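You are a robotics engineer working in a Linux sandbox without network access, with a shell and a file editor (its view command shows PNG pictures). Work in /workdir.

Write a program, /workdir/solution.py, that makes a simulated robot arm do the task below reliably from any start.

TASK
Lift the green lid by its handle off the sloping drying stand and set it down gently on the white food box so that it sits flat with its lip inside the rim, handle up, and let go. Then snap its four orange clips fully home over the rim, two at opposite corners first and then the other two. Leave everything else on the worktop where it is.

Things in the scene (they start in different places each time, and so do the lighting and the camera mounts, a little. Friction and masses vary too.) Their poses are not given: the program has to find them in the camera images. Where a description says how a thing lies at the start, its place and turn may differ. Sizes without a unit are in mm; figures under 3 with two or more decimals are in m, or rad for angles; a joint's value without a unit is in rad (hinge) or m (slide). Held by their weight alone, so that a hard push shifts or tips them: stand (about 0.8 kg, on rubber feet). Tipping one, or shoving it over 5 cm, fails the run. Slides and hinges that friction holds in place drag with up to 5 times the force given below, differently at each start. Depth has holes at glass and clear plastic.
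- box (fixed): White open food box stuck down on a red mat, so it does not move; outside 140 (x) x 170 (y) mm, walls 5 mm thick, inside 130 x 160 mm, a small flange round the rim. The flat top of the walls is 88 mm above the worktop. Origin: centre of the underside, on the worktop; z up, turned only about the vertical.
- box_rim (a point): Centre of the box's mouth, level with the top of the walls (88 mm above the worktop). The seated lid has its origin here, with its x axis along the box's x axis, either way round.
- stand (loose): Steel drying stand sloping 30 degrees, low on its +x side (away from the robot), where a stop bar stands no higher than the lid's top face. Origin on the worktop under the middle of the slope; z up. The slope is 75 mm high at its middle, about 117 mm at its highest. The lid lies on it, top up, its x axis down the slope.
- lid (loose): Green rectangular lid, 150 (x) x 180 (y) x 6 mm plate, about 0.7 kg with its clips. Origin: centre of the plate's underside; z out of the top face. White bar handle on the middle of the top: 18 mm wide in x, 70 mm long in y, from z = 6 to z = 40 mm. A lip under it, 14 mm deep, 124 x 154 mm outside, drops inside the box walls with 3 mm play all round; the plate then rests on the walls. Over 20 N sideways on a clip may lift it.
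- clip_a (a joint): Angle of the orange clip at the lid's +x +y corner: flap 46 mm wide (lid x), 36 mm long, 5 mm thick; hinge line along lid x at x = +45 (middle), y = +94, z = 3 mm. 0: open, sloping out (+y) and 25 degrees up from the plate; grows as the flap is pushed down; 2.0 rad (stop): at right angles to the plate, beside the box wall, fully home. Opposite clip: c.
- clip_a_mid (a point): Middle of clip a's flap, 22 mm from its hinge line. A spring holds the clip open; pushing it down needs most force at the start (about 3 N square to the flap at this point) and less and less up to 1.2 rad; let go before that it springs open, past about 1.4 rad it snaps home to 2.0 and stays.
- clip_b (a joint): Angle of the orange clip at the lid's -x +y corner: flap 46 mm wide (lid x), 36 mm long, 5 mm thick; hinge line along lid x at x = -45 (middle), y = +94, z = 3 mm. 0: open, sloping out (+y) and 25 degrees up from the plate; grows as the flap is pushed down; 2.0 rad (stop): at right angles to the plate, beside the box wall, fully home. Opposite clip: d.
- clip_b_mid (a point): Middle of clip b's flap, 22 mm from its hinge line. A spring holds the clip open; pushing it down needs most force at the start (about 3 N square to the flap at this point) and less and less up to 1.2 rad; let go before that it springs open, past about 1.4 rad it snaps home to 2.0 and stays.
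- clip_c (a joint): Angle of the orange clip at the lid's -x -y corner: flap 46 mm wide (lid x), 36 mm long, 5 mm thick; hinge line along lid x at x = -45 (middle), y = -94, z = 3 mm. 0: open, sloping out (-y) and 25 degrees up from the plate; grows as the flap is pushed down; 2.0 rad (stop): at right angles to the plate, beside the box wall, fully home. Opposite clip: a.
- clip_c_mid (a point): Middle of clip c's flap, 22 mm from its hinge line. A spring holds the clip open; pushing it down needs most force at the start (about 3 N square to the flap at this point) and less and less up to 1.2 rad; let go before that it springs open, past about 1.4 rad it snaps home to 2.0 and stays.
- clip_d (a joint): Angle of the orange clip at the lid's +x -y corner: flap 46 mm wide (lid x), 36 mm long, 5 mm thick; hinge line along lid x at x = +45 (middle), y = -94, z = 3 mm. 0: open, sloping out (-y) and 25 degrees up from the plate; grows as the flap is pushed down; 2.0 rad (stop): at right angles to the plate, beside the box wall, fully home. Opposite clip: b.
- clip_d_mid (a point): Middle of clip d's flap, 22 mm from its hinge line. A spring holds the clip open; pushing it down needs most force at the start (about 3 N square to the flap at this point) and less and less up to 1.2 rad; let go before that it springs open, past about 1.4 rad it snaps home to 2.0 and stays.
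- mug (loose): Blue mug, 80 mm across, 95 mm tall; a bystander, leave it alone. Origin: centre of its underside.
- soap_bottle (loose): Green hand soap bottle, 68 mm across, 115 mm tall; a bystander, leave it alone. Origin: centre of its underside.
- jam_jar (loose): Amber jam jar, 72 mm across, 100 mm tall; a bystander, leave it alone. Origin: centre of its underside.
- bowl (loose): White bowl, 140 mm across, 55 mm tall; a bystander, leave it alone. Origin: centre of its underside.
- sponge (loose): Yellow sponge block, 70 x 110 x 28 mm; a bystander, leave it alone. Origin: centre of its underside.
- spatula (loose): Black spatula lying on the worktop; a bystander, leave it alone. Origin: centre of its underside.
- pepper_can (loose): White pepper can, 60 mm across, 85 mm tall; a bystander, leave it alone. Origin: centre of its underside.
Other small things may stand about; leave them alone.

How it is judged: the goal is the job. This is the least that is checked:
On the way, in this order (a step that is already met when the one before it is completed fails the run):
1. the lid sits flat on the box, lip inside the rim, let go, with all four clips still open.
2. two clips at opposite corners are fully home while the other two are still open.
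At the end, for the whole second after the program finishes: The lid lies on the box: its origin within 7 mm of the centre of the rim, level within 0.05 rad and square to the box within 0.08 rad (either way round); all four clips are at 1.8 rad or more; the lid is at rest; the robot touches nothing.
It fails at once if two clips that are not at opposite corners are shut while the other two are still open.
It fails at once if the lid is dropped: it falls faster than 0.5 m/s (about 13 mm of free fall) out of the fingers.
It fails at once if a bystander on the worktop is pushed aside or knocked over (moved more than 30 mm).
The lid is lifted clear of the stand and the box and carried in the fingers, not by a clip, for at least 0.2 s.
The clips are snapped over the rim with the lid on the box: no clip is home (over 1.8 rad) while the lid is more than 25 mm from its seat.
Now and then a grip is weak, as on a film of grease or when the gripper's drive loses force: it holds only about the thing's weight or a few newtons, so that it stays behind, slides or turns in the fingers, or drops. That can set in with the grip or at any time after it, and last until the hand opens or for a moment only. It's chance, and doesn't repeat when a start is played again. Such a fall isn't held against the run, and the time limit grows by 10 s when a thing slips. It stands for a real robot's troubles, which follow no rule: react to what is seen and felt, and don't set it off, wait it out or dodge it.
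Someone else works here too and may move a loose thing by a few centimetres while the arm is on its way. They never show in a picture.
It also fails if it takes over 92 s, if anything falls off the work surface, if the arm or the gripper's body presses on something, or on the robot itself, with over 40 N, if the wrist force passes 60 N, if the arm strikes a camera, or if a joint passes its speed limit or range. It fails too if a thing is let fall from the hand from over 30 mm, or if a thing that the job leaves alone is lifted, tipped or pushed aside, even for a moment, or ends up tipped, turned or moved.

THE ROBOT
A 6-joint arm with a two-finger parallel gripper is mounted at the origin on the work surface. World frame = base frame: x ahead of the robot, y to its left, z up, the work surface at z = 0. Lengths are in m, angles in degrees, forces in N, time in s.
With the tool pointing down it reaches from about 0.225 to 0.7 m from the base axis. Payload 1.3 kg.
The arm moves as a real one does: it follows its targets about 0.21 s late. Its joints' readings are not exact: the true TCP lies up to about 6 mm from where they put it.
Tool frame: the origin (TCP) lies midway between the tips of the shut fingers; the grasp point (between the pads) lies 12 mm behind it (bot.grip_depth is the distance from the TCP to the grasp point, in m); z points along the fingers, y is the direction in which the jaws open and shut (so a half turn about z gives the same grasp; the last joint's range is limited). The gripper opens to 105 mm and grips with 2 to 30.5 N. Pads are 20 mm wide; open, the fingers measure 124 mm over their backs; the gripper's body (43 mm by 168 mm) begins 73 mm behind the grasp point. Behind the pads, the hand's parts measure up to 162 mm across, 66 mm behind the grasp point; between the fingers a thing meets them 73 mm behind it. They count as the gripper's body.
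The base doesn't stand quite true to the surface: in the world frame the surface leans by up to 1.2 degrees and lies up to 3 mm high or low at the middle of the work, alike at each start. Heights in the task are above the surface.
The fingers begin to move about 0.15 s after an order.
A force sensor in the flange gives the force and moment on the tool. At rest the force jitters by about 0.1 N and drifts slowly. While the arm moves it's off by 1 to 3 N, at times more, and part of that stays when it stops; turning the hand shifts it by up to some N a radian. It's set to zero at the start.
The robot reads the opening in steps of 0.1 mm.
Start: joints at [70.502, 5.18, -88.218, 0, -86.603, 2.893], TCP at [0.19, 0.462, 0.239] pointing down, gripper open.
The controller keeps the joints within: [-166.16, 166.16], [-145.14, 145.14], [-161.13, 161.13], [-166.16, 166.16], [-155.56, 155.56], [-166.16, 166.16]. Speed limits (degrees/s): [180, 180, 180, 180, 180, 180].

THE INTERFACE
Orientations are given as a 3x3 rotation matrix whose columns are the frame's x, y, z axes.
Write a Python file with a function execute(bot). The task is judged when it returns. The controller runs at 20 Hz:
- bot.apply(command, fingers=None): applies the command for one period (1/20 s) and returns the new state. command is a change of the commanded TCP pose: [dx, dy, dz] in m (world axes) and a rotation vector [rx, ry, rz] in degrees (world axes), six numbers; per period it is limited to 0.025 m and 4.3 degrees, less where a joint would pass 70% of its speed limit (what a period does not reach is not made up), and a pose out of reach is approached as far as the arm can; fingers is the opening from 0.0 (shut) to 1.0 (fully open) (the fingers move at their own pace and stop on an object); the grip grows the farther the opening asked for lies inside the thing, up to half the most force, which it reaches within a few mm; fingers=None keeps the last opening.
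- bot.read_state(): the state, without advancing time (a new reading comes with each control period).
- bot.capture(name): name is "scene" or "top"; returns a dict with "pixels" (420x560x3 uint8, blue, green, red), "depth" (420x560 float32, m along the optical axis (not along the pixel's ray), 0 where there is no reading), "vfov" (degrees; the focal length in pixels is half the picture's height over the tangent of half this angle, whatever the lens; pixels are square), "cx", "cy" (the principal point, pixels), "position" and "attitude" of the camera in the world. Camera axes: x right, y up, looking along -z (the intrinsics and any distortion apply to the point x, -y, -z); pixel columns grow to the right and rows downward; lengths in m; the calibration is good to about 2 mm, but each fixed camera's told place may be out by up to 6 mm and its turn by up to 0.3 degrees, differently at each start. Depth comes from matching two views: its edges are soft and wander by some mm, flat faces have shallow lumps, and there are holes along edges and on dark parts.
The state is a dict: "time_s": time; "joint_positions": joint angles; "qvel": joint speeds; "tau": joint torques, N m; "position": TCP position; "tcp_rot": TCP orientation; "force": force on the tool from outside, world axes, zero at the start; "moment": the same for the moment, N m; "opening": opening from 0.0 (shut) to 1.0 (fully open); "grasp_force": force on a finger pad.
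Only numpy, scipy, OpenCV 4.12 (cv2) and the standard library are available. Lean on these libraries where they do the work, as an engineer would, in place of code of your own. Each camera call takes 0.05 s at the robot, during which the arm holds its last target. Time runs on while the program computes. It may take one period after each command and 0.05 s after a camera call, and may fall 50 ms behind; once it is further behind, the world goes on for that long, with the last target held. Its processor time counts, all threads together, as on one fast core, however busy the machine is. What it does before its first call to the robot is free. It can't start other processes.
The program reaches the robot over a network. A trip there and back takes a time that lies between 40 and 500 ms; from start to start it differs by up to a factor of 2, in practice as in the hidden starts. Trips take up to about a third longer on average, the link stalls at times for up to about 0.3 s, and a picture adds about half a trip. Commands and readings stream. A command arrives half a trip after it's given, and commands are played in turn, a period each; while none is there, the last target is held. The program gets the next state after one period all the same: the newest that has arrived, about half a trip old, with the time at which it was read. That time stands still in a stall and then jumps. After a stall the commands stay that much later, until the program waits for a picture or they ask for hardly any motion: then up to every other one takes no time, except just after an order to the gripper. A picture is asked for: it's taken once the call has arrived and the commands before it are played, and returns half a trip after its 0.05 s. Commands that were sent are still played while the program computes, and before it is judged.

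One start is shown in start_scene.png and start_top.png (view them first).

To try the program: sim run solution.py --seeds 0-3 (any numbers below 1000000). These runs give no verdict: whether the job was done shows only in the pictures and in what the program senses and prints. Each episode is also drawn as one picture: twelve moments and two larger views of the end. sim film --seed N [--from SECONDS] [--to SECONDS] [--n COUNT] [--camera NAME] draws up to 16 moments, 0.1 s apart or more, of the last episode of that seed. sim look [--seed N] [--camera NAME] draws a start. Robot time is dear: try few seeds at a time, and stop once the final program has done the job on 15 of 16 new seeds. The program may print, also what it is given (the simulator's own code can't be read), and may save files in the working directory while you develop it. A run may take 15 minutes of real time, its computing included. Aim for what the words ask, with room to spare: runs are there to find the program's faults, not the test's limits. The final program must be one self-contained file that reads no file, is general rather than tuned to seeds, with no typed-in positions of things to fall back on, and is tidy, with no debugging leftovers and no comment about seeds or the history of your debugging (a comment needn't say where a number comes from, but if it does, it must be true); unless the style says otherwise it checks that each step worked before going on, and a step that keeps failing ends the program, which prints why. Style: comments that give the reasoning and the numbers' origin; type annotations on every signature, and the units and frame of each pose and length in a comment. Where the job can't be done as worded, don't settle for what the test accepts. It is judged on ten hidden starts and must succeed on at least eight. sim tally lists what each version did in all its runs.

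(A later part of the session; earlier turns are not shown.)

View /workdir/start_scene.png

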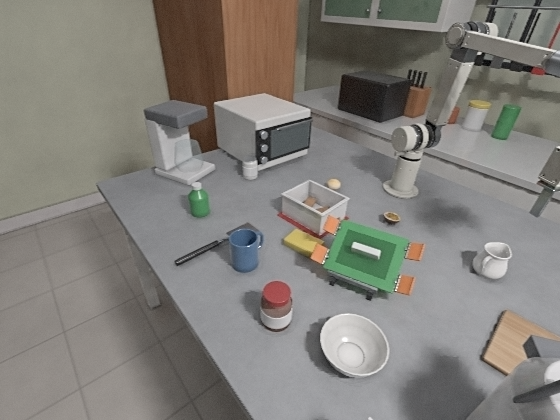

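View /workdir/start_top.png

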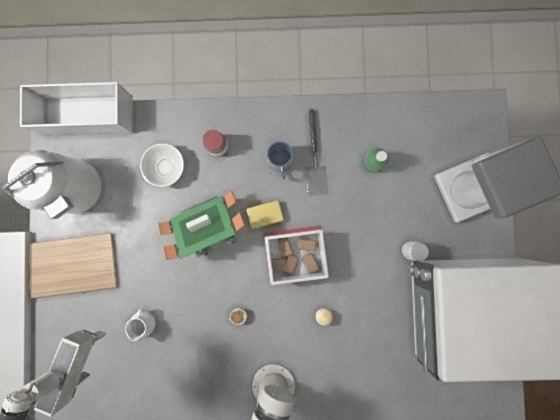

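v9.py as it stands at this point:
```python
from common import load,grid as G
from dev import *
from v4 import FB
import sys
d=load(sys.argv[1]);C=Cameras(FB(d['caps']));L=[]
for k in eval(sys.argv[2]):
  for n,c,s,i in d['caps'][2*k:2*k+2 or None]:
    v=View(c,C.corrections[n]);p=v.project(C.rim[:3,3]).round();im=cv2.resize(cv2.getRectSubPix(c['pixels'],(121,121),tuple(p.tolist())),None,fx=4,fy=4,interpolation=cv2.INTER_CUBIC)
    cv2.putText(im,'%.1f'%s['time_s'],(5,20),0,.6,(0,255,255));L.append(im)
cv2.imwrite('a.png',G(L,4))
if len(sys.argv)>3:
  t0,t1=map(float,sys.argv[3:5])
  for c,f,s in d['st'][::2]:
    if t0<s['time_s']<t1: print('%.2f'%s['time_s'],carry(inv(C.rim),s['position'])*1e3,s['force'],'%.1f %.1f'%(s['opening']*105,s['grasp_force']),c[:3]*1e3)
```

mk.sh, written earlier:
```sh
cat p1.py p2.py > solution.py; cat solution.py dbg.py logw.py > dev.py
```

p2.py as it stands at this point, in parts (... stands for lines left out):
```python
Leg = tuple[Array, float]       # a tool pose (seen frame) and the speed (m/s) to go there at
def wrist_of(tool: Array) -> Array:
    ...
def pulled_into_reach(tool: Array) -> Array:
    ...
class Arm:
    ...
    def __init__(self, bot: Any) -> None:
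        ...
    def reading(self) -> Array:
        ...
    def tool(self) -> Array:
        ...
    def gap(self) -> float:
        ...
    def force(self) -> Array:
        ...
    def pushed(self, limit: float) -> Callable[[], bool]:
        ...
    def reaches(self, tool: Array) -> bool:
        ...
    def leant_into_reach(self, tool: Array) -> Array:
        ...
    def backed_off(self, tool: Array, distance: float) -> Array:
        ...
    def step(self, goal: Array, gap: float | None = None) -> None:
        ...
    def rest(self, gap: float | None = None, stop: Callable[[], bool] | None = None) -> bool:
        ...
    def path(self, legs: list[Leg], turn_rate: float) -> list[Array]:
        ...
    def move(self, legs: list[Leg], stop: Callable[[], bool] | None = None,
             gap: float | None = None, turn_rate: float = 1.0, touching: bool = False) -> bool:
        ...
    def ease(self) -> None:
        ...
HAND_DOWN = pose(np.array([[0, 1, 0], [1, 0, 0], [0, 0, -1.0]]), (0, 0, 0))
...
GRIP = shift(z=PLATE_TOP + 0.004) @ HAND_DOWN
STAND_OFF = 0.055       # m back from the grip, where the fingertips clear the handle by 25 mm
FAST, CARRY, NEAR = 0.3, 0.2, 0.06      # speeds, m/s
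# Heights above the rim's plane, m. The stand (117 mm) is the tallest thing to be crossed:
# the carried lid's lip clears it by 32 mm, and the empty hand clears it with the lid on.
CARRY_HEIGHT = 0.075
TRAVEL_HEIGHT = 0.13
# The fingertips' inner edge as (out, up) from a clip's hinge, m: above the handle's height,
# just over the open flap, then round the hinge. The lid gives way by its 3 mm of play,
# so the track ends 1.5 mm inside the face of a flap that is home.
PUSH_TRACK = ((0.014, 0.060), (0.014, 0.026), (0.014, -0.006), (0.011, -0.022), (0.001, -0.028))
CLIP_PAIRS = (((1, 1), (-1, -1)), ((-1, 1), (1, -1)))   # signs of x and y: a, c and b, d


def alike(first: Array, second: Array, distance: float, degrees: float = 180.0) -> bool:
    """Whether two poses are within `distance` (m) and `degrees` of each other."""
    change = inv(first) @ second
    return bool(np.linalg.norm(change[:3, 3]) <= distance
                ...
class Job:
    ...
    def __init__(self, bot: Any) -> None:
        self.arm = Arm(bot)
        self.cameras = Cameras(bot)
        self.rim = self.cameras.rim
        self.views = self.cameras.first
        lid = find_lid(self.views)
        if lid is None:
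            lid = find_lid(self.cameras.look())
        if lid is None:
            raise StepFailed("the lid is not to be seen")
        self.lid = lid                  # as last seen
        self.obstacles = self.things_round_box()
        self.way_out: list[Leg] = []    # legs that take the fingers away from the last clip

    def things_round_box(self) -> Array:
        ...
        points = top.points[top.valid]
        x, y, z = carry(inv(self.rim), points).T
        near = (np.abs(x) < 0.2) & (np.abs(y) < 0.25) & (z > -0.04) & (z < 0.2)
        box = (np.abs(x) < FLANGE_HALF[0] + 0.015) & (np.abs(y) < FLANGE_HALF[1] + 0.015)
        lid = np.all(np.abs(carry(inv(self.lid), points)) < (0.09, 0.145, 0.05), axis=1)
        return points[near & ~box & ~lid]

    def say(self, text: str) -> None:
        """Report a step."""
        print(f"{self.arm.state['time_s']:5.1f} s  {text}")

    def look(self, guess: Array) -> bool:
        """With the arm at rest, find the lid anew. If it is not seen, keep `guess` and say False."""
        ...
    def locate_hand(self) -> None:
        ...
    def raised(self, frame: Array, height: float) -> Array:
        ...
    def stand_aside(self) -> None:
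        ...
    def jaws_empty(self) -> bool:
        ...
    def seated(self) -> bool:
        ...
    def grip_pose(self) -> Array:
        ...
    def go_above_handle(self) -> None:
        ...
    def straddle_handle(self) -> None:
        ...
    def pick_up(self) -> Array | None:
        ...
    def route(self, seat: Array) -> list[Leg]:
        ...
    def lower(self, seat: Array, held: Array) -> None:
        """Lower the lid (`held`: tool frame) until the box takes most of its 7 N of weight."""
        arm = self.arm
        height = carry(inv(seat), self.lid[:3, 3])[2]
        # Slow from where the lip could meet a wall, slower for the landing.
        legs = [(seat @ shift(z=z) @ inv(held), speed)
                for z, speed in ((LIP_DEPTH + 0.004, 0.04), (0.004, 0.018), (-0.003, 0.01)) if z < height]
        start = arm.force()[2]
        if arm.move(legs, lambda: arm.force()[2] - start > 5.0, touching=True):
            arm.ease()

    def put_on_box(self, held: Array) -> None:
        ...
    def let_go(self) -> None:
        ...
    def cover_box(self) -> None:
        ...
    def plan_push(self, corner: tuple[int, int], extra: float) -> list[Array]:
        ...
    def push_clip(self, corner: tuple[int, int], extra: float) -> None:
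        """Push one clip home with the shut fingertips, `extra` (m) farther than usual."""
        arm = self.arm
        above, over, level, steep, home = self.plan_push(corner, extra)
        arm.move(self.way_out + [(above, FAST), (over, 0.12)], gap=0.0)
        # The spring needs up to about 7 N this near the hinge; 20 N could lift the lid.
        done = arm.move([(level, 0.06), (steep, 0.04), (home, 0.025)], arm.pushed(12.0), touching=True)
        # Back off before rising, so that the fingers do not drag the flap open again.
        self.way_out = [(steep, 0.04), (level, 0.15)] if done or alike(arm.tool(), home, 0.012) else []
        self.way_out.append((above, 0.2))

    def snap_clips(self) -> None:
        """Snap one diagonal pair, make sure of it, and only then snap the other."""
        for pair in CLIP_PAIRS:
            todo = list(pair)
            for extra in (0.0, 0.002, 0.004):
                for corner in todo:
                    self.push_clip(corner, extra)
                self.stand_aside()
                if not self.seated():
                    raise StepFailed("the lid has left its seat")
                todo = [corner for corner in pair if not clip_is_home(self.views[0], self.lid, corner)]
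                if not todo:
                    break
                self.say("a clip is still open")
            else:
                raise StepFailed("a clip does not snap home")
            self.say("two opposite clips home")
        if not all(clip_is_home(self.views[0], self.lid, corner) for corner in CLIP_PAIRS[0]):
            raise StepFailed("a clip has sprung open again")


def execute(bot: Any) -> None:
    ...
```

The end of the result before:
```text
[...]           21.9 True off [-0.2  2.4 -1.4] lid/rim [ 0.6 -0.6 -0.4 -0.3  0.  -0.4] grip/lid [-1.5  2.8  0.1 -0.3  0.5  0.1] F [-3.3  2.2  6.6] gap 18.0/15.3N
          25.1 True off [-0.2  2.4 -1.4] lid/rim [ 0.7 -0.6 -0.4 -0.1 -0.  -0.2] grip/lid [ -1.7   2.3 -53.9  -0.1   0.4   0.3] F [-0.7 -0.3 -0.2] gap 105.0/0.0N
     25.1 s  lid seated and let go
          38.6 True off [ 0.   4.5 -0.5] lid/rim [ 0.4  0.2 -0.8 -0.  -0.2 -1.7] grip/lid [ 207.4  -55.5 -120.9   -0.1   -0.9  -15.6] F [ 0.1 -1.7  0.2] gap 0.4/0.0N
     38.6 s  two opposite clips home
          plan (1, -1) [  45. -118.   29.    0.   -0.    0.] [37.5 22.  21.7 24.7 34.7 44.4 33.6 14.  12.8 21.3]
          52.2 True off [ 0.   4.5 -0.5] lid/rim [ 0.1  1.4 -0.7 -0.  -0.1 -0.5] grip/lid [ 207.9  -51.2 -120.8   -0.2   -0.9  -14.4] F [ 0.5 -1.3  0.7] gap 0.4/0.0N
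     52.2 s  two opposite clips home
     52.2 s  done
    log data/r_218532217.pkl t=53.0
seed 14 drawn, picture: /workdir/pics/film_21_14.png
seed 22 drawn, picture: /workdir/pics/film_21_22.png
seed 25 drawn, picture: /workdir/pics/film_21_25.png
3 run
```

```bash
cd /workdir; sim tally | tail -2; python v9.py data/r_218543895.pkl '[0,5,6,7,8,9,10,11]' 29 48 | awk 'NR%2==0'
```

View /workdir/a.png

```text
version 8, dev.py: 3 runs, on seeds 14,22,25; peak wrist force 37 N, highest fall 0 mm, largest shift of a thing to be left alone 1 mm
The program as it stands hasn't run.
29.16 [ 48.96 115.78  40.89] [0.76 0.89 0.68] 0.4 0.0 [ -4.81 -11.58   1.28]
29.36 [42.52 95.31 63.99] [-0.02  0.62  0.4 ] 0.4 0.0 [ -5.6  -13.49  -0.08]
29.56 [27.49 49.21 74.61] [-0.02  0.33  1.02] 0.4 0.0 [ -5.6  -13.49  -0.08]
29.76 [ 9.04 -4.2  76.6 ] [-0.67  0.02  1.36] 0.4 0.0 [ -4.8  -11.55  -0.88]
29.96 [ -9.65 -58.36  77.18] [-0.17 -0.04  1.12] 0.4 0.0 [-1.6  -3.79 -4.07]
30.16 [-23.56 -99.29  70.43] [0.07 0.05 0.18] 0.4 0.0 [ 0.    0.05 -3.24]
30.36 [ -27.41 -115.29   56.14] [-0.34 -0.16  1.69] 0.4 0.0 [0. 0. 0.]
30.56 [ -29.34 -117.37   44.  ] [-0.24 -0.34  1.37] 0.4 0.0 [0. 0. 0.]
30.76 [ -29.84 -117.81   40.97] [-0.08  0.22  0.87] 0.4 0.0 [0. 0. 0.]
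30.96 [ -30.1  -117.93   40.3 ] [-0.25  0.06  1.05] 0.4 0.0 [0. 0. 0.]
31.16 [ -30.24 -117.94   40.04] [-0.82  0.33  1.31] 0.4 0.0 [-0.    0.01 -1.25]
31.36 [ -30.19 -118.     39.  ] [-1.04  0.65  1.42] 0.4 0.0 [-0.01  0.03 -2.91]
31.56 [ -30.22 -118.05   33.15] [-0.57  0.01  1.13] 0.4 0.0 [-0.01  0.03 -2.91]
31.76 [ -30.04 -119.27   24.72] [-2.87 -1.19  4.88] 0.4 1.7 [ 0.01  0.22 -2.26]
31.96 [ -29.58 -120.83   16.29] [-3.11 -3.37  7.95] 0.4 3.5 [ 0.03  0.36 -1.77]
32.16 [ -29.63 -119.77    6.89] [ 0.76 -0.67  7.74] 0.4 2.3 [ 0.04  0.59 -1.33]
32.36 [ -29.66 -118.2    -0.56] [-0.34 -3.23  7.49] 0.4 2.2 [ 0.07  0.89 -0.75]
32.56 [ -30.96 -113.77   -8.78] [-0.16 -3.79  6.28] 0.4 2.1 [ 0.07  0.89 -0.75]
32.76 [ -31.16 -111.41  -12.16] [-0.9  -4.52  5.69] 0.4 2.0 [ 0.03  0.38 -0.32]
32.96 [ -31.42 -108.55  -15.32] [-2.09 -4.59  5.97] 0.4 2.3 [0. 0. 0.]
33.16 [ -31.29 -107.79  -15.98] [-2.68 -5.63  5.75] 0.4 2.8 [0. 0. 0.]
33.36 [ -31.25 -107.66  -16.08] [-2.71 -6.33  5.62] 0.4 3.1 [-0.01 -0.2   0.17]
33.56 [ -31.25 -107.64  -16.09] [-2.68 -6.58  5.68] 0.4 3.1 [-0.07 -1.    0.84]
33.76 [ -31.23 -108.4   -18.49] [ 0.4  -3.91  2.72] 0.4 1.6 [-0.1  -1.31  2.36]
33.96 [ -32.41 -110.93  -16.36] [ 1.22 -4.27 -2.58] 0.4 2.1 [-0.05 -0.73  6.49]
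34.16 [ -32.71 -112.83   -4.59] [-0.06  0.49  0.22] 0.4 0.0 [-0.01 -0.15  9.43]
34.36 [ -32.5  -115.53   22.96] [-0.22 -0.67  0.11] 0.4 0.0 [0.36 6.22 6.44]
34.56 [ -30.8  -113.01   59.37] [-0.76 -0.42  0.64] 0.4 0.0 [ 0.84 14.73  2.53]
34.76 [-28.43 -85.    86.17] [-1.13 -1.51  1.17] 0.4 0.0 [ 0.84 14.73  2.53]
34.96 [-28.66 -32.96  98.89] [-1.13 -1.25  1.19] 0.4 0.0 [ 0.84 14.73  2.53]
35.16 [-29.09  25.18 108.75] [-0.48  0.23 -0.36] 0.4 0.0 [ 0.84 14.73  2.53]
35.36 [-29.66  84.31 118.01] [-0.83 -0.43  0.46] 0.4 0.0 [ 0.84 14.73  2.53]
35.56 [-30.29 143.57 127.16] [-0.41 -0.09  0.59] 0.4 0.0 [0.48 8.41 1.45]
35.76 [-31.18 197.47 135.64] [-0.76 -0.36  0.44] 0.4 0.0 [0. 0. 0.]
35.96 [-32.66 227.5  139.68] [-0.12 -0.11  1.51] 0.4 0.0 [0. 0. 0.]
36.16 [-34.19 234.89 138.7 ] [ 0.03 -0.09  0.3 ] 0.4 0.0 [0. 0. 0.]
36.28 [-34.53 235.94 138.35] [-0.8  -0.89 -0.02] 0.4 0.0 [0. 0. 0.]
37.29 [-34.75 236.81 138.17] [-0.69 -0.71  0.58] 0.4 0.0 [-0.19 -1.82 -1.08]
37.49 [-34.91 236.81 137.94] [-0.49 -0.17  0.7 ] 0.4 0.0 [-0.95 -9.12 -5.39]
37.69 [-34.75 223.68 132.73] [0.03 0.79 2.38] 0.4 0.0 [ -1.33 -12.77  -7.55]
37.89 [-35.27 186.18 111.77] [-1.02  0.73  0.83] 0.4 0.0 [-0.57 -5.41 -6.47]
38.09 [-36.68 145.46  84.96] [ 0.62 -0.02 -0.  ] 0.4 0.0 [ 0.    0.07 -4.05]
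38.29 [-37.92 125.68  59.7 ] [-0.75 -0.12  0.96] 0.4 0.0 [ 0.    0.01 -0.81]
38.49 [-38.47 121.64  43.75] [-0.35 -0.23  1.12] 0.4 0.0 [0. 0. 0.]
38.69 [-38.3  120.74  39.32] [-0.91 -0.33  1.19] 0.4 0.0 [0. 0. 0.]
38.89 [-38.32 120.45  38.46] [-1.14 -0.3   0.68] 0.4 0.0 [0. 0. 0.]
39.09 [-38.41 120.37  38.19] [-1.02 -0.71  0.87] 0.4 0.0 [-0.    0.01 -1.26]
39.29 [-38.34 120.3   37.11] [-0.92 -0.53  1.18] 0.4 0.0 [-0.01  0.02 -2.93]
39.49 [-38.37 120.2   31.2 ] [-0.44  0.1   1.18] 0.4 0.0 [-0.01  0.02 -2.93]
39.69 [-38.27 120.6   21.53] [-1.1   3.32  4.45] 0.4 1.6 [-0.02 -0.16 -2.28]
39.89 [-38.08 120.35  10.44] [-0.22  3.44  4.48] 0.4 1.9 [-0.03 -0.3  -1.78]
40.09 [-38.   118.42   1.84] [-1.72 -0.35  5.12] 0.4 1.3 [-0.06 -0.59 -1.28]
40.29 [-38.07 117.03  -5.23] [0.16 0.58 4.15] 0.4 1.2 [-0.1  -0.98 -0.62]
40.49 [-38.48 115.02 -10.52] [-0.13  1.15  3.94] 0.4 1.3 [-0.09 -0.84 -0.53]
40.69 [-39.05 111.74 -14.08] [0.47 1.51 3.54] 0.4 1.2 [-0.03 -0.28 -0.18]
40.89 [-39.96 109.12 -16.7 ] [0.79 2.2  2.44] 0.4 1.0 [0. 0. 0.]
41.09 [-40.77 107.81 -18.05] [-0.76  0.7   0.56] 0.4 0.0 [0. 0. 0.]
41.35 [-39.8  107.4  -17.25] [-0.63  0.49  0.89] 0.4 0.0 [0.05 0.47 0.29]
41.55 [-39.24 107.2  -16.74] [-0.86  0.34  0.55] 0.4 0.0 [0.14 1.41 0.88]
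41.75 [-39.24 108.87 -16.54] [-0.7  -0.22  0.43] 0.4 0.0 [0.11 1.07 4.08]
41.95 [-38.99 114.45  -9.4 ] [-0.79  0.09  0.26] 0.4 0.0 [0.02 0.14 8.26]
42.15 [-39.2  118.66   9.75] [-0.5   1.1  -0.15] 0.4 0.0 [ 1.23 -4.    6.7 ]
42.35 [-37.06 118.23  40.86] [-0.09  0.5   0.16] 0.4 0.0 [  3.71 -11.68   1.26]
42.55 [-27.82  99.18  67.64] [-0.76  0.55  0.88] 0.4 0.0 [  4.33 -13.6   -0.1 ]
42.75 [-11.35  57.17  76.32] [-2.    0.89  0.39] 0.4 0.0 [  4.33 -13.6   -0.1 ]
42.95 [ 8.97  6.2  78.48] [-0.97  0.42  0.4 ] 0.4 0.0 [  4.33 -13.6   -0.1 ]
43.15 [ 29.98 -46.46  79.6 ] [-0.22  0.55  0.07] 0.4 0.0 [ 1.86 -5.77 -3.28]
43.35 [ 47.52 -91.05  76.44] [0.17 1.15 1.17] 0.4 0.0 [ 0.    0.07 -4.05]
43.55 [  55.08 -112.08   61.83] [-0.17 -0.44  1.74] 0.4 0.0 [ 0.    0.01 -0.81]
43.75 [  57.05 -117.84   48.13] [0.07 0.05 0.99] 0.4 0.0 [0. 0. 0.]
43.95 [  56.77 -118.9    42.83] [-0.05  0.17  1.29] 0.4 0.0 [0. 0. 0.]
44.15 [  56.17 -118.91   40.97] [-0.42  0.17  1.25] 0.4 0.0 [0. 0. 0.]
44.35 [  55.95 -118.87   40.41] [-0.56  0.05  1.14] 0.4 0.0 [0. 0. 0.]
44.55 [  55.88 -118.85   40.2 ] [-0.74  0.15  1.03] 0.4 0.0 [ 0.    0.04 -1.66]
44.75 [  55.94 -118.92   38.35] [-0.42 -0.02  0.67] 0.4 0.0 [ 0.01  0.06 -2.91]
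44.95 [  55.85 -118.94   31.03] [-0.24 -0.47  1.11] 0.4 0.0 [ 0.01  0.1  -2.74]
45.15 [  56.46 -120.33   22.88] [-1.5  -1.8   4.85] 0.4 1.7 [ 0.03  0.28 -2.1 ]
45.35 [  57.4  -121.52   15.86] [-3.65  0.54 15.67] 0.4 7.1 [ 0.03  0.36 -1.77]
45.55 [  59.58 -122.49   15.51] [-6.64  5.93 27.03] 0.4 12.7 [ 0.15 -0.82  2.78]
45.75 [  60.71 -122.94   15.49] [-7.2   6.8  28.27] 0.4 13.2 [ 0.15 -0.82  2.78]
45.95 [  60.54 -122.86   15.78] [-1.8   2.2  17.73] 0.4 8.4 [0. 0. 0.]
46.15 [  60.08 -122.69   16.14] [ 2.01 -2.28  8.62] 0.4 4.0 [0. 0. 0.]
46.35 [  59.67 -122.51   16.18] [ 2.12 -2.34  7.7 ] 0.4 3.6 [0. 0. 0.]
46.55 [  59.51 -122.45   16.2 ] [ 2.35 -2.28  7.36] 0.4 3.4 [-0.13  0.19  5.6 ]
46.75 [  55.94 -120.4    16.57] [ 0.63 -0.33  0.37] 0.4 0.3 [-0.53  2.27  8.63]
46.95 [  54.35 -118.49   39.69] [ 0.79 -0.02 -0.39] 0.4 0.0 [-1.91 10.33  4.43]
47.15 [  52.53 -105.95   74.73] [-0.03 -1.05  1.39] 0.4 0.0 [-2.63 14.42  2.44]
47.35 [ 43.16 -64.41  92.71] [ 0.36 -0.05  0.23] 0.4 0.0 [-2.63 14.42  2.44]
47.55 [ 29.89  -9.89 103.11] [-1.07 -0.28  1.12] 0.4 0.0 [-2.63 14.42  2.44]
47.75 [ 15.84  46.94 112.23] [-0.76 -0.25 -0.09] 0.4 0.0 [-2.63 14.42  2.44]
47.95 [  1.61 104.13 121.06] [-0.16 -0.77 -0.23] 0.4 0.0 [-2.63 14.42  2.44]
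```

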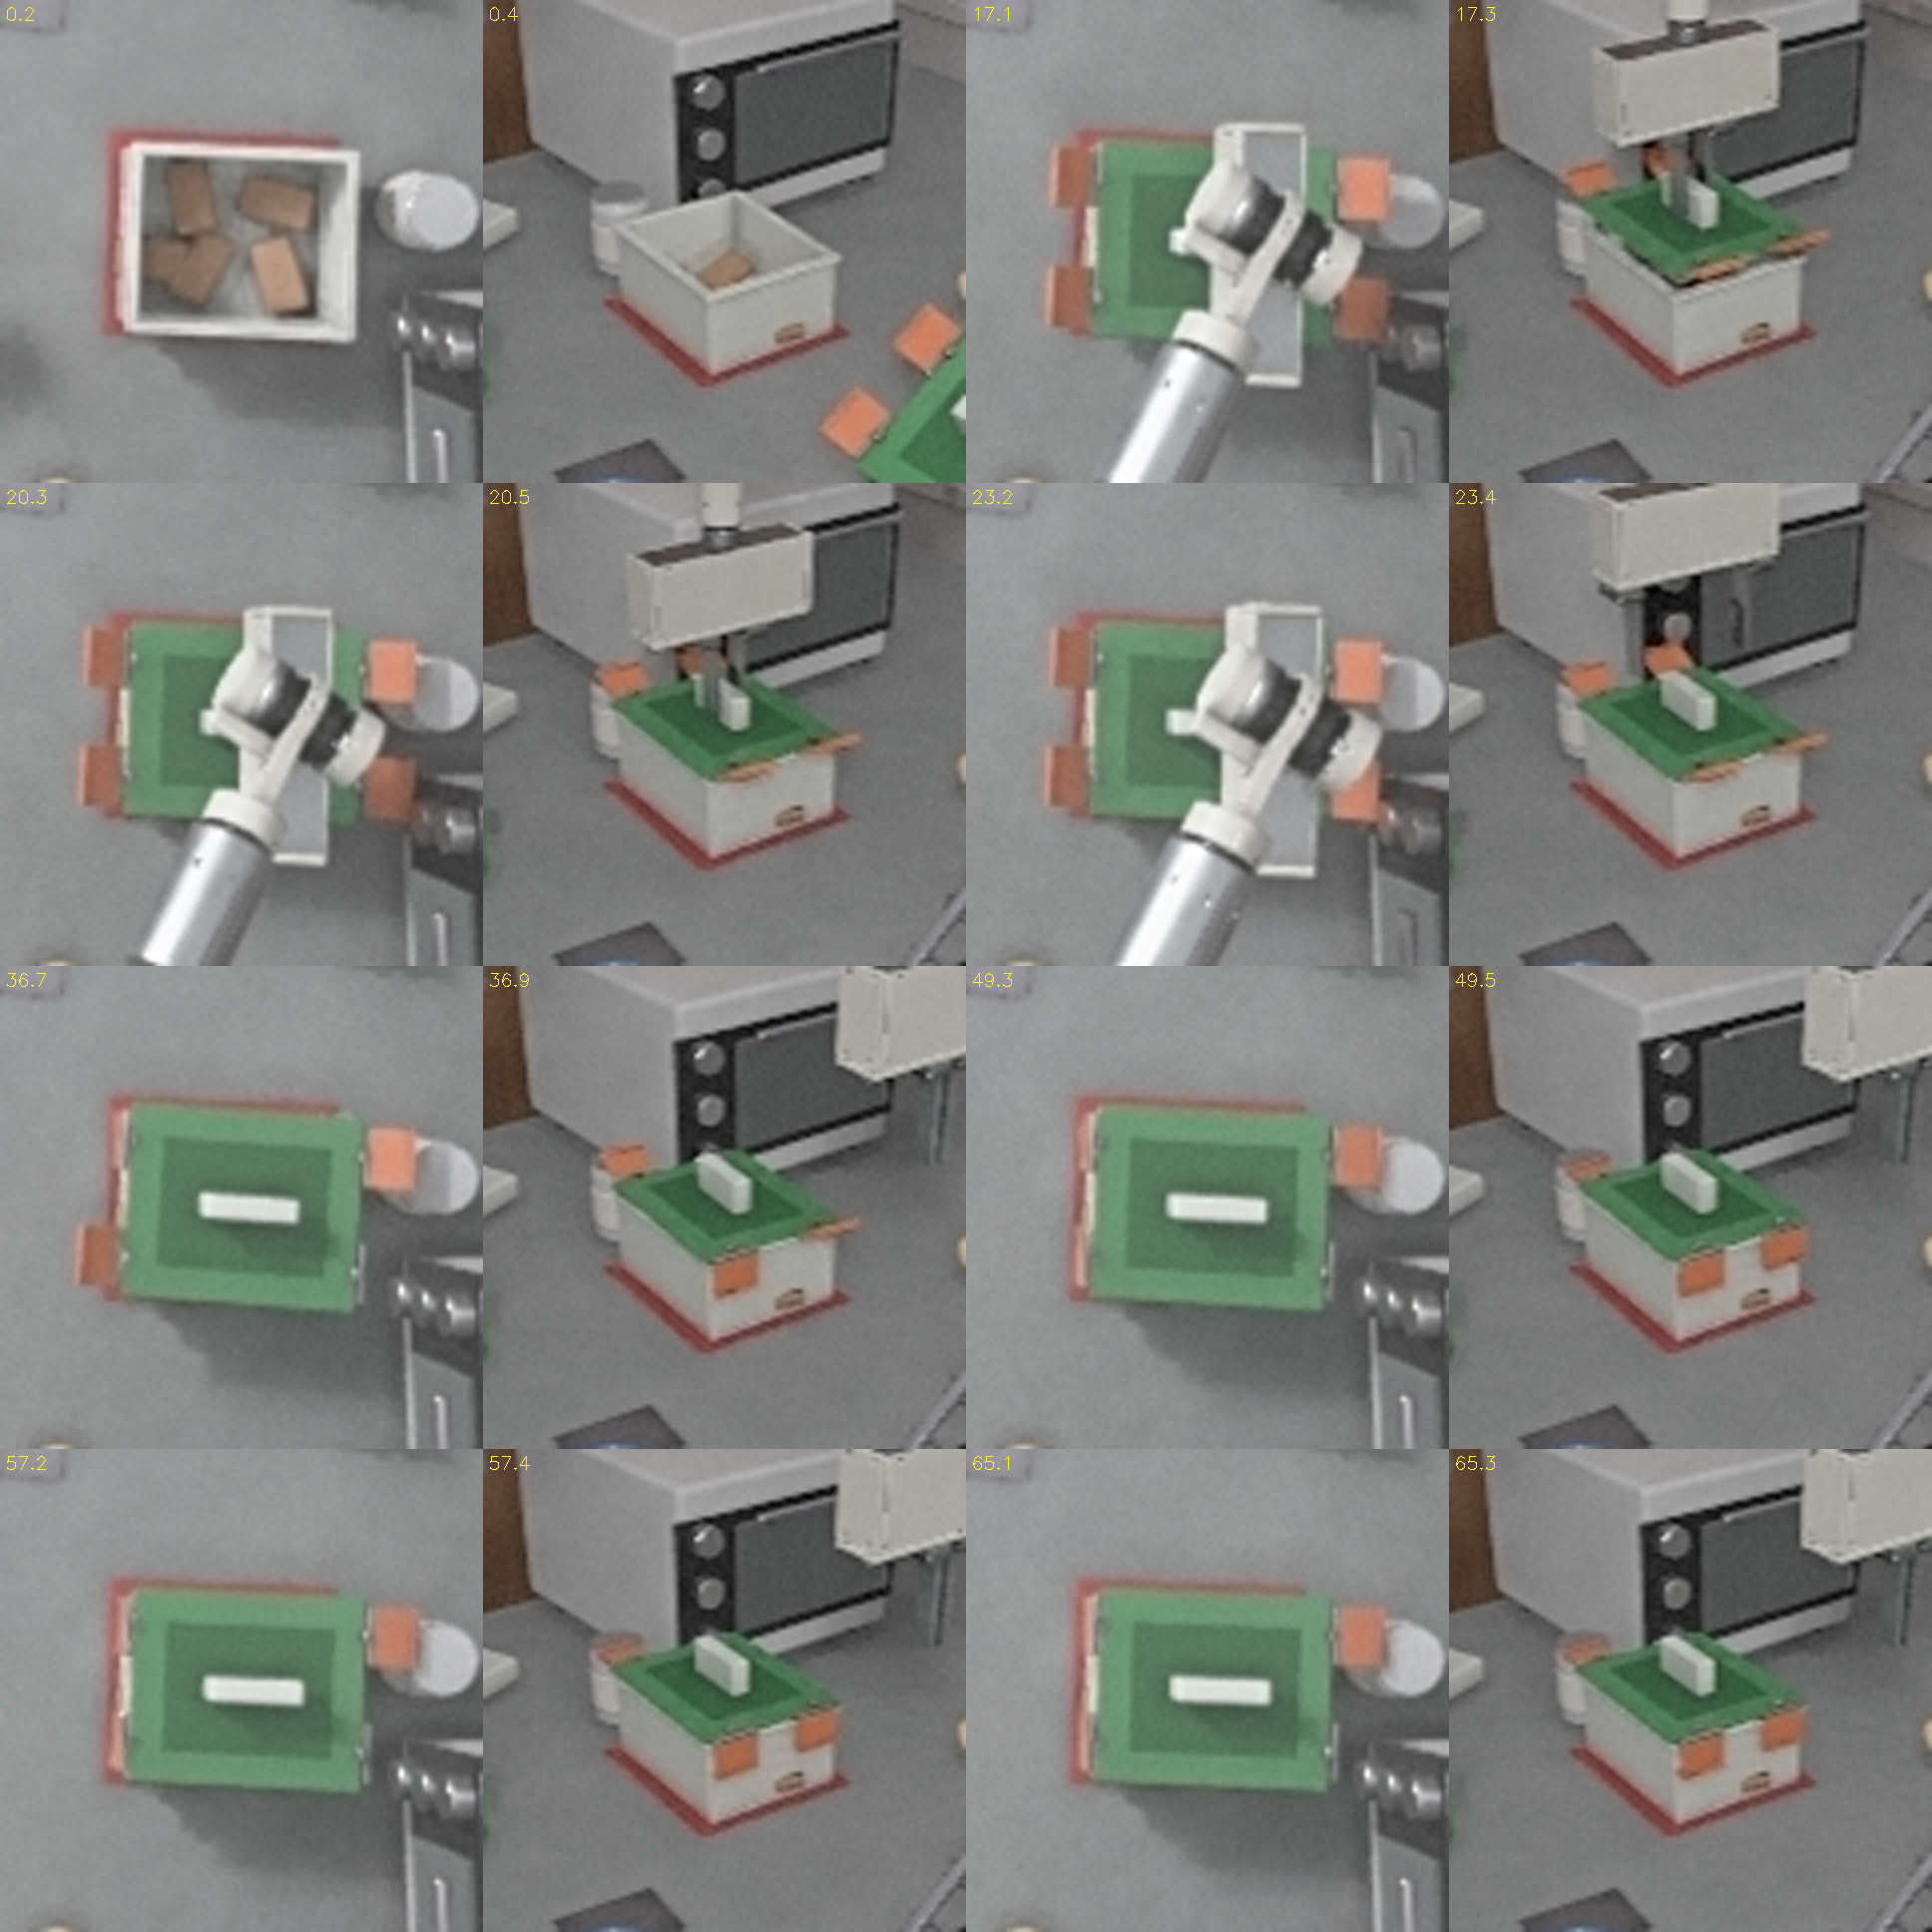

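```bash
cd /workdir; python - <<'E'
s=open('p2.py').read()
s=s.replace("PUSH_TRACK = ((0.014, 0.060), (0.014, 0.026), (0.014, -0.006), (0.011, -0.022), (0.001, -0.028))",
"PUSH_TRACK = ((0.018, 0.060), (0.018, 0.026), (0.013, -0.006), (0.011, -0.022), (0.001, -0.028))")
s=s.replace("""CLIP_PAIRS =""","""TIGHT = 0.045           # m from a hinge: a flap's 36 mm, the lid's play and the depth's softness
CLIP_PAIRS =""")
s=s.replace("""        self.way_out: list[Leg] = []""","""        # Each push shoves the lid over by its play, so the clip with least room goes first.
        self.pairs = sorted((sorted(pair, key=self.room_for) for pair in CLIP_PAIRS),
                            key=lambda pair: self.room_for(pair[0]))
        self.way_out: list[Leg] = []""")
s=s.replace('''    def say(self''','''    def room_for(self, corner: tuple[int, int]) -> float:
        """Distance (m) from a clip's hinge to the nearest thing in its swing, TIGHT at most."""
        x, y, z = carry(inv(self.rim), self.obstacles).T
        abreast = np.abs(x - corner[0] * HINGE_X) < 0.026      # half a flap and the lid's play
        return float(np.hypot(y - corner[1] * HINGE_Y, z - HINGE_Z)[abreast].min(initial=TIGHT))

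    def say(self''')
s=s.replace("""        legs = [(seat @ shift(z=z) @ inv(held), speed)
                for z, speed in ((LIP_DEPTH + 0.004, 0.04), (0.004, 0.018), (-0.003, 0.01)) if z < height]
""","""        # Once the lip is inside, its play can give a crowded clip more room.
        tightest = self.pairs[0][0]
        away = -0.003 * tightest[1] if self.room_for(tightest) < TIGHT else 0.0
        stages = ((0.0, LIP_DEPTH + 0.004, 0.04), (0.0, 0.009, 0.018), (away, 0.004, 0.018),
                  (away, -0.003, 0.01))
        legs = [(seat @ shift(y=y, z=z) @ inv(held), speed) for y, z, speed in stages if z < height]
""")
s=s.replace("""        done = arm.move([(level, 0.06), (steep, 0.04), (home, 0.025)], arm.pushed(12.0), touching=True)
""","""        # The stop acts about 0.3 s late, so go slowly where the flap might land on something.
        speed = 0.02 if self.room_for(corner) < TIGHT else 0.045
        done = arm.move([(level, speed), (steep, speed), (home, 0.025)], arm.pushed(12.0), touching=True)
""")
s=s.replace("for pair in CLIP_PAIRS:\n            todo = list(pair)","for pair in self.pairs:\n            todo = pair").replace("for corner in CLIP_PAIRS[0])","for corner in self.pairs[0])")
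s=s.replace('''raise StepFailed("a clip does not snap home")''','''raise StepFailed("something stands in a clip's swing" if self.room_for(todo[0]) < TIGHT
                                 else "a clip does not snap home")''')
open('p2.py','w').write(s)
s=open('dbg.py').read()
s+='''
_in=Job.__init__
def _i(j,b):
    _in(j,b); print('      box',j.rim[:3,3]*1e3,'lid',j.lid[:3,3]*1e3,'room',[(c,round(j.room_for(c)*1e3)) for p in j.pairs for c in p])
Job.__init__=_i
'''
open('dbg.py','w').write(s)
E
sh mk.sh; sim run dev.py --seeds 25,20,18; sim tally | tail -2
```

```text
seed 25: ran (79.52 s, 4.21 s of it while the program computed)
  peaks (forces smoothed over 0.04 s; joint_speed as a share of its limit): {'wrist_N': 22.46, 'joint_speed': 0.33}
  printed:
          box [ 435.4 -311.6   75.4] lid [473.5  87.7  81.5] room [((-1, -1), 30), ((1, 1), 45), ((1, -1), 35), ((-1, 1), 45)]
          4.7 True off [0. 0. 0.] lid/rim [ 10.8 399.9  -0.5  -2.1  30.    7.8] grip/lid [  1.1  -1.1 -55.9  -0.1   0.    0.2] F [-0.7  0.2  1.4] gap 105.0/0.0N
          7.2 True off [-5.  -0.1 -9.6] lid/rim [ 11.  398.8  -0.4  -2.5  30.    7.7] grip/lid [ 1.  -1.   0.1 -0.   0.4 -0.2] F [-0.4  0.5  1.5] gap 105.0/0.0N
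          9.9 True off [-5.4 -0.2 -9.3] lid/rim [ 19.1 400.3  17.6  -2.1  30.2   8.2] grip/lid [ 1.   0.5  0.4 -0.1  0.1  0.4] F [-0.8  0.  -6.4] gap 18.0/15.2N
      9.9 s  lid lifted
          15.0 True off [-5.4 -0.2 -9.3] lid/rim [ 2.7  1.7 40.4  0.2 -0.3 -0.7] grip/lid [-1.  -1.9  0.3  0.1 -0.1 -0.3] F [-0.4  0.7 -5.9] gap 18.0/15.2N
          16.8 True off [-5.4 -0.2 -9.3] lid/rim [ 0.1 -0.1 19.9 -0.  -0.2  0.7] grip/lid [-0.8 -1.9  0.2  0.3 -0.   0.4] F [-0.7  0.  -5.7] gap 18.0/15.2N
          20.1 True off [-5.4 -0.2 -9.3] lid/rim [ 0.4  1.8  0.7 -0.  -0.1 -0.1] grip/lid [-0.7 -1.7  0.6  0.3 -0.2  0.3] F [-4.6 -2.4  6.3] gap 18.0/15.2N
          23.0 True off [-5.4 -0.2 -9.3] lid/rim [ 0.2  1.9  0.5  0.3 -0.2 -0.6] grip/lid [  0.4  -1.9 -52.8   0.7  -0.4  -0.3] F [-0.3  0.3  0.1] gap 105.0/0.0N
     23.0 s  lid seated and let go
          plan (-1, -1) [ -33.  -121.7   31.4  -14.     8.    -1. ] [26.8 10.6 10.2 13.5 -1.7 11.   9.  12.9 12.7 17.2]
          37.8 True off [-3.  -0.  -8.5] lid/rim [-1.  -1.6  0.6 -0.3 -0.2 -1.6] grip/lid [ 237.9  -42.4 -120.4    0.    -0.6   -5.5] F [ 0.5 -0.3  0.7] gap 0.4/0.0N
     37.8 s  a clip is still open
          45.4 True off [-3.  -0.  -8.5] lid/rim [-1.  -1.7  0.7 -0.2 -0.3 -1.6] grip/lid [ 235.1  -42.8 -120.2    0.1   -0.7   -5.5] F [0.4 0.1 0.6] gap 0.4/0.0N
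     45.4 s  two opposite clips home
          plan (1, -1) [  57.  -121.7   31.4  -14.    -0.     0. ] [27.9 19.  22.6 24.1 14.4 66.  33.3  6.9  4.9 12.4]
          59.2 True off [-3.  -0.  -8.5] lid/rim [-0.8 -3.4  0.7 -0.1 -0.3 -0.1] grip/lid [ 238.2  -36.8 -119.4    0.2   -0.8   -4. ] F [-0.1 -0.3  0.4] gap 0.4/0.0N
     59.2 s  a clip is still open
          plan (1, -1) [  57.  -121.7   31.4  -14.    -0.    -0. ] [27.1 18.9 21.5 22.8 15.8 66.  33.7  9.   6.  14.8]
          68.1 True off [-3.  -0.  -8.5] lid/rim [ 0.3 -3.8  0.5  0.1 -0.4  0.1] grip/lid [ 238.1  -36.8 -119.1    0.2   -1.    -3.8] F [ 0.2 -0.5  0.2] gap 0.4/0.0N
     68.1 s  a clip is still open
          plan (1, -1) [  57.  -121.7   31.4  -14.     8.    -1. ] [39.4 33.  31.7 33.9 27.  67.  34.9 10.4  7.  17.1]
          77.1 True off [-3.  -0.  -8.5] lid/rim [ 1.  -3.9  0.5  0.  -0.2  0.1] grip/lid [ 238.2  -38.  -119.4    0.    -0.9   -3.8] F [ 0.2 -0.3  0.9] gap 0.4/0.0N
     77.1 s  a clip is still open
    Stopped: something stands in a clip's swing.
    log data/r_218681290.pkl t=77.7
seed 20: ran (55.99 s, 3.07 s of it while the program computed)
  peaks (forces smoothed over 0.04 s; joint_speed as a share of its limit): {'wrist_N': 8.89, 'joint_speed': 0.43}
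  printed:
          box [ 512.4 -132.2   88. ] lid [563.4 113.9  90.2] room [((1, 1), 45), ((-1, -1), 45), ((-1, 1), 45), ((1, -1), 45)]
          5.2 True off [0. 0. 0.] lid/rim [ 67.4 242.6  -0.9   0.2  29.9   1. ] grip/lid [  0.2  -1.2 -55.3   0.   -0.5  -0.1] F [-0.6 -1.1  2.4] gap 105.0/0.0N
          8.0 True off [-2.4 -1.6 -0.5] lid/rim [ 67.1 242.4  -1.1   0.2  29.7   0.8] grip/lid [ 0.1 -0.6 -0.2  0.2 -0.1 -0.1] F [-0.1 -0.7  2.2] gap 105.0/0.0N
          11.2 True off [-2.1 -1.7 -0.9] lid/rim [ 76.4 242.4  16.9   0.1  30.    1.2] grip/lid [ 0.1  0.6  0.6 -0.1  0.1  0.1] F [-1.5 -1.  -6. ] gap 18.0/15.2N
     11.2 s  lid lifted
          15.9 True off [-2.1 -1.7 -0.9] lid/rim [ 1.7  0.4 41.1 -0.2 -0.1 -0. ] grip/lid [-0.4 -0.9  1.2 -0.   0.4  0.1] F [-2.5 -0.5 -6.8] gap 18.0/15.2N
          18.0 True off [-2.1 -1.7 -0.9] lid/rim [-0.2  0.1 20.  -0.   0.  -0. ] grip/lid [-0.6 -0.7  1.2 -0.1  0.4  0.1] F [-2.3 -0.8 -7.1] gap 18.0/15.2N
          21.8 True off [-2.1 -1.7 -0.9] lid/rim [ 0.8 -0.7  0.   0.2 -0.2  0. ] grip/lid [-0.5 -0.4  1.5 -0.1  0.1  0.1] F [-6.5  0.1  6.5] gap 18.0/15.3N
          25.1 True off [-2.1 -1.7 -0.9] lid/rim [ 0.9 -0.8  0.1  0.2 -0.1 -0.2] grip/lid [ -0.2  -1.1 -52.5  -0.    0.2  -0.1] F [-2.8 -1.1 -0.3] gap 105.0/0.0N
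     25.1 s  lid seated and let go
          39.1 True off [-0.3 -1.7 -0.2] lid/rim [ 1.6  1.1 -0.   0.3 -0.3 -1.1] grip/lid [ 217.1  -91.2 -119.2    0.3   -1.1    2.7] F [-2.4 -1.2 -0.4] gap 0.4/0.0N
     39.1 s  two opposite clips home
          53.1 True off [-0.3 -1.7 -0.2] lid/rim [ 1.7  2.1  0.1  0.1 -0.1 -0.1] grip/lid [ 218.7  -87.9 -119.7    0.1   -0.8    3.8] F [-1.5 -0.8  0.3] gap 0.4/0.0N
     53.1 s  two opposite clips home
     53.1 s  done
    log data/r_218655259.pkl t=53.9
seed 18: ran (56.53 s, 3.02 s of it while the program computed)
  peaks (forces smoothed over 0.04 s; joint_speed as a share of its limit): {'wrist_N': 11.92, 'joint_speed': 0.6}
  printed:
          box [471.2  69.   82. ] lid [ 599.2 -236.5   75.5] room [((1, 1), 45), ((-1, -1), 45), ((-1, 1), 45), ((1, -1), 45)]
          6.0 True off [0. 0. 0.] lid/rim [ 189.4 -271.7   -0.6    1.    30.    -2.8] grip/lid [  4.2 -43.4 -52.3  -1.9  -0.3   0.2] F [-1.7 -0.   1.9] gap 105.0/0.0N
          8.7 True off [-0.6  2.9 -9.7] lid/rim [ 189.2 -271.7   -0.3    0.9   30.1   -3. ] grip/lid [-0.1 -0.   2.3 -2.3 -0.2 -0.2] F [-1.2  0.2  4.9] gap 105.0/0.8N
          11.7 True off [  0.7   2.6 -10.3] lid/rim [ 186.2 -271.1   14.5    1.2   28.2   -2.4] grip/lid [ 0.2  1.6 -0.  -0.4 -0.3  0.6] F [-1.5 -0.3 -5.5] gap 18.0/15.2N
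     11.7 s  lid lifted
          16.6 True off [  0.7   2.6 -10.3] lid/rim [-1.4  0.5 42.3 -0.2  0.1 -0.5] grip/lid [ 0.2  3.3  1.7 -0.5 -0.1  0.1] F [-0.3 -0.8 -6.7] gap 18.0/15.2N
          18.6 True off [  0.7   2.6 -10.3] lid/rim [-0.1 -0.1 20.  -0.1 -0.2 -0. ] grip/lid [ 0.4  3.3  1.7 -0.3  0.   0.1] F [-0.  -0.8 -6.3] gap 18.0/15.2N
          22.1 True off [  0.7   2.6 -10.3] lid/rim [ 1.9  0.3  0.2  0.1 -0.4 -0.2] grip/lid [ 0.4  3.3  1.9 -0.2  0.1 -0.1] F [-3.1 -1.4  6.8] gap 18.0/15.2N
          25.2 True off [  0.7   2.6 -10.3] lid/rim [ 1.7  0.4  0.1  0.1 -0.2 -0.1] grip/lid [  0.1   2.4 -52.3  -0.2   0.    0. ] F [ 0.8 -0.5 -0.3] gap 105.0/0.0N
     25.2 s  lid seated and let go
          39.2 True off [-0.5  3.5 -8.3] lid/rim [ 1.7  1.7  0.1  0.1 -0.2 -0.7] grip/lid [ 131.3 -158.2 -120.1    0.1   -1.2  -12.9] F [ 0.3 -2.2 -0.1] gap 0.4/0.0N
     39.2 s  two opposite clips home
          53.9 True off [-0.5  3.5 -8.3] lid/rim [ 1.4  1.3  0.2  0.  -0.3  0.9] grip/lid [ 136.7 -154.8 -120.3    0.2   -1.1  -11.2] F [-0.3 -2.7  0.1] gap 0.4/0.0N
     53.9 s  two opposite clips home
     53.9 s  done
    log data/r_218656853.pkl t=54.6
seed 18 drawn, picture: /workdir/pics/film_24_18.png
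seed 20 drawn, picture: /workdir/pics/film_24_20.png
seed 25 drawn, picture: /workdir/pics/film_24_25.png
3 run
version 9, dev.py: 3 runs, on seeds 18,20,25; peak wrist force 22 N, highest fall 1 mm, largest shift of a thing to be left alone 1 mm
The program as it stands hasn't run.
```

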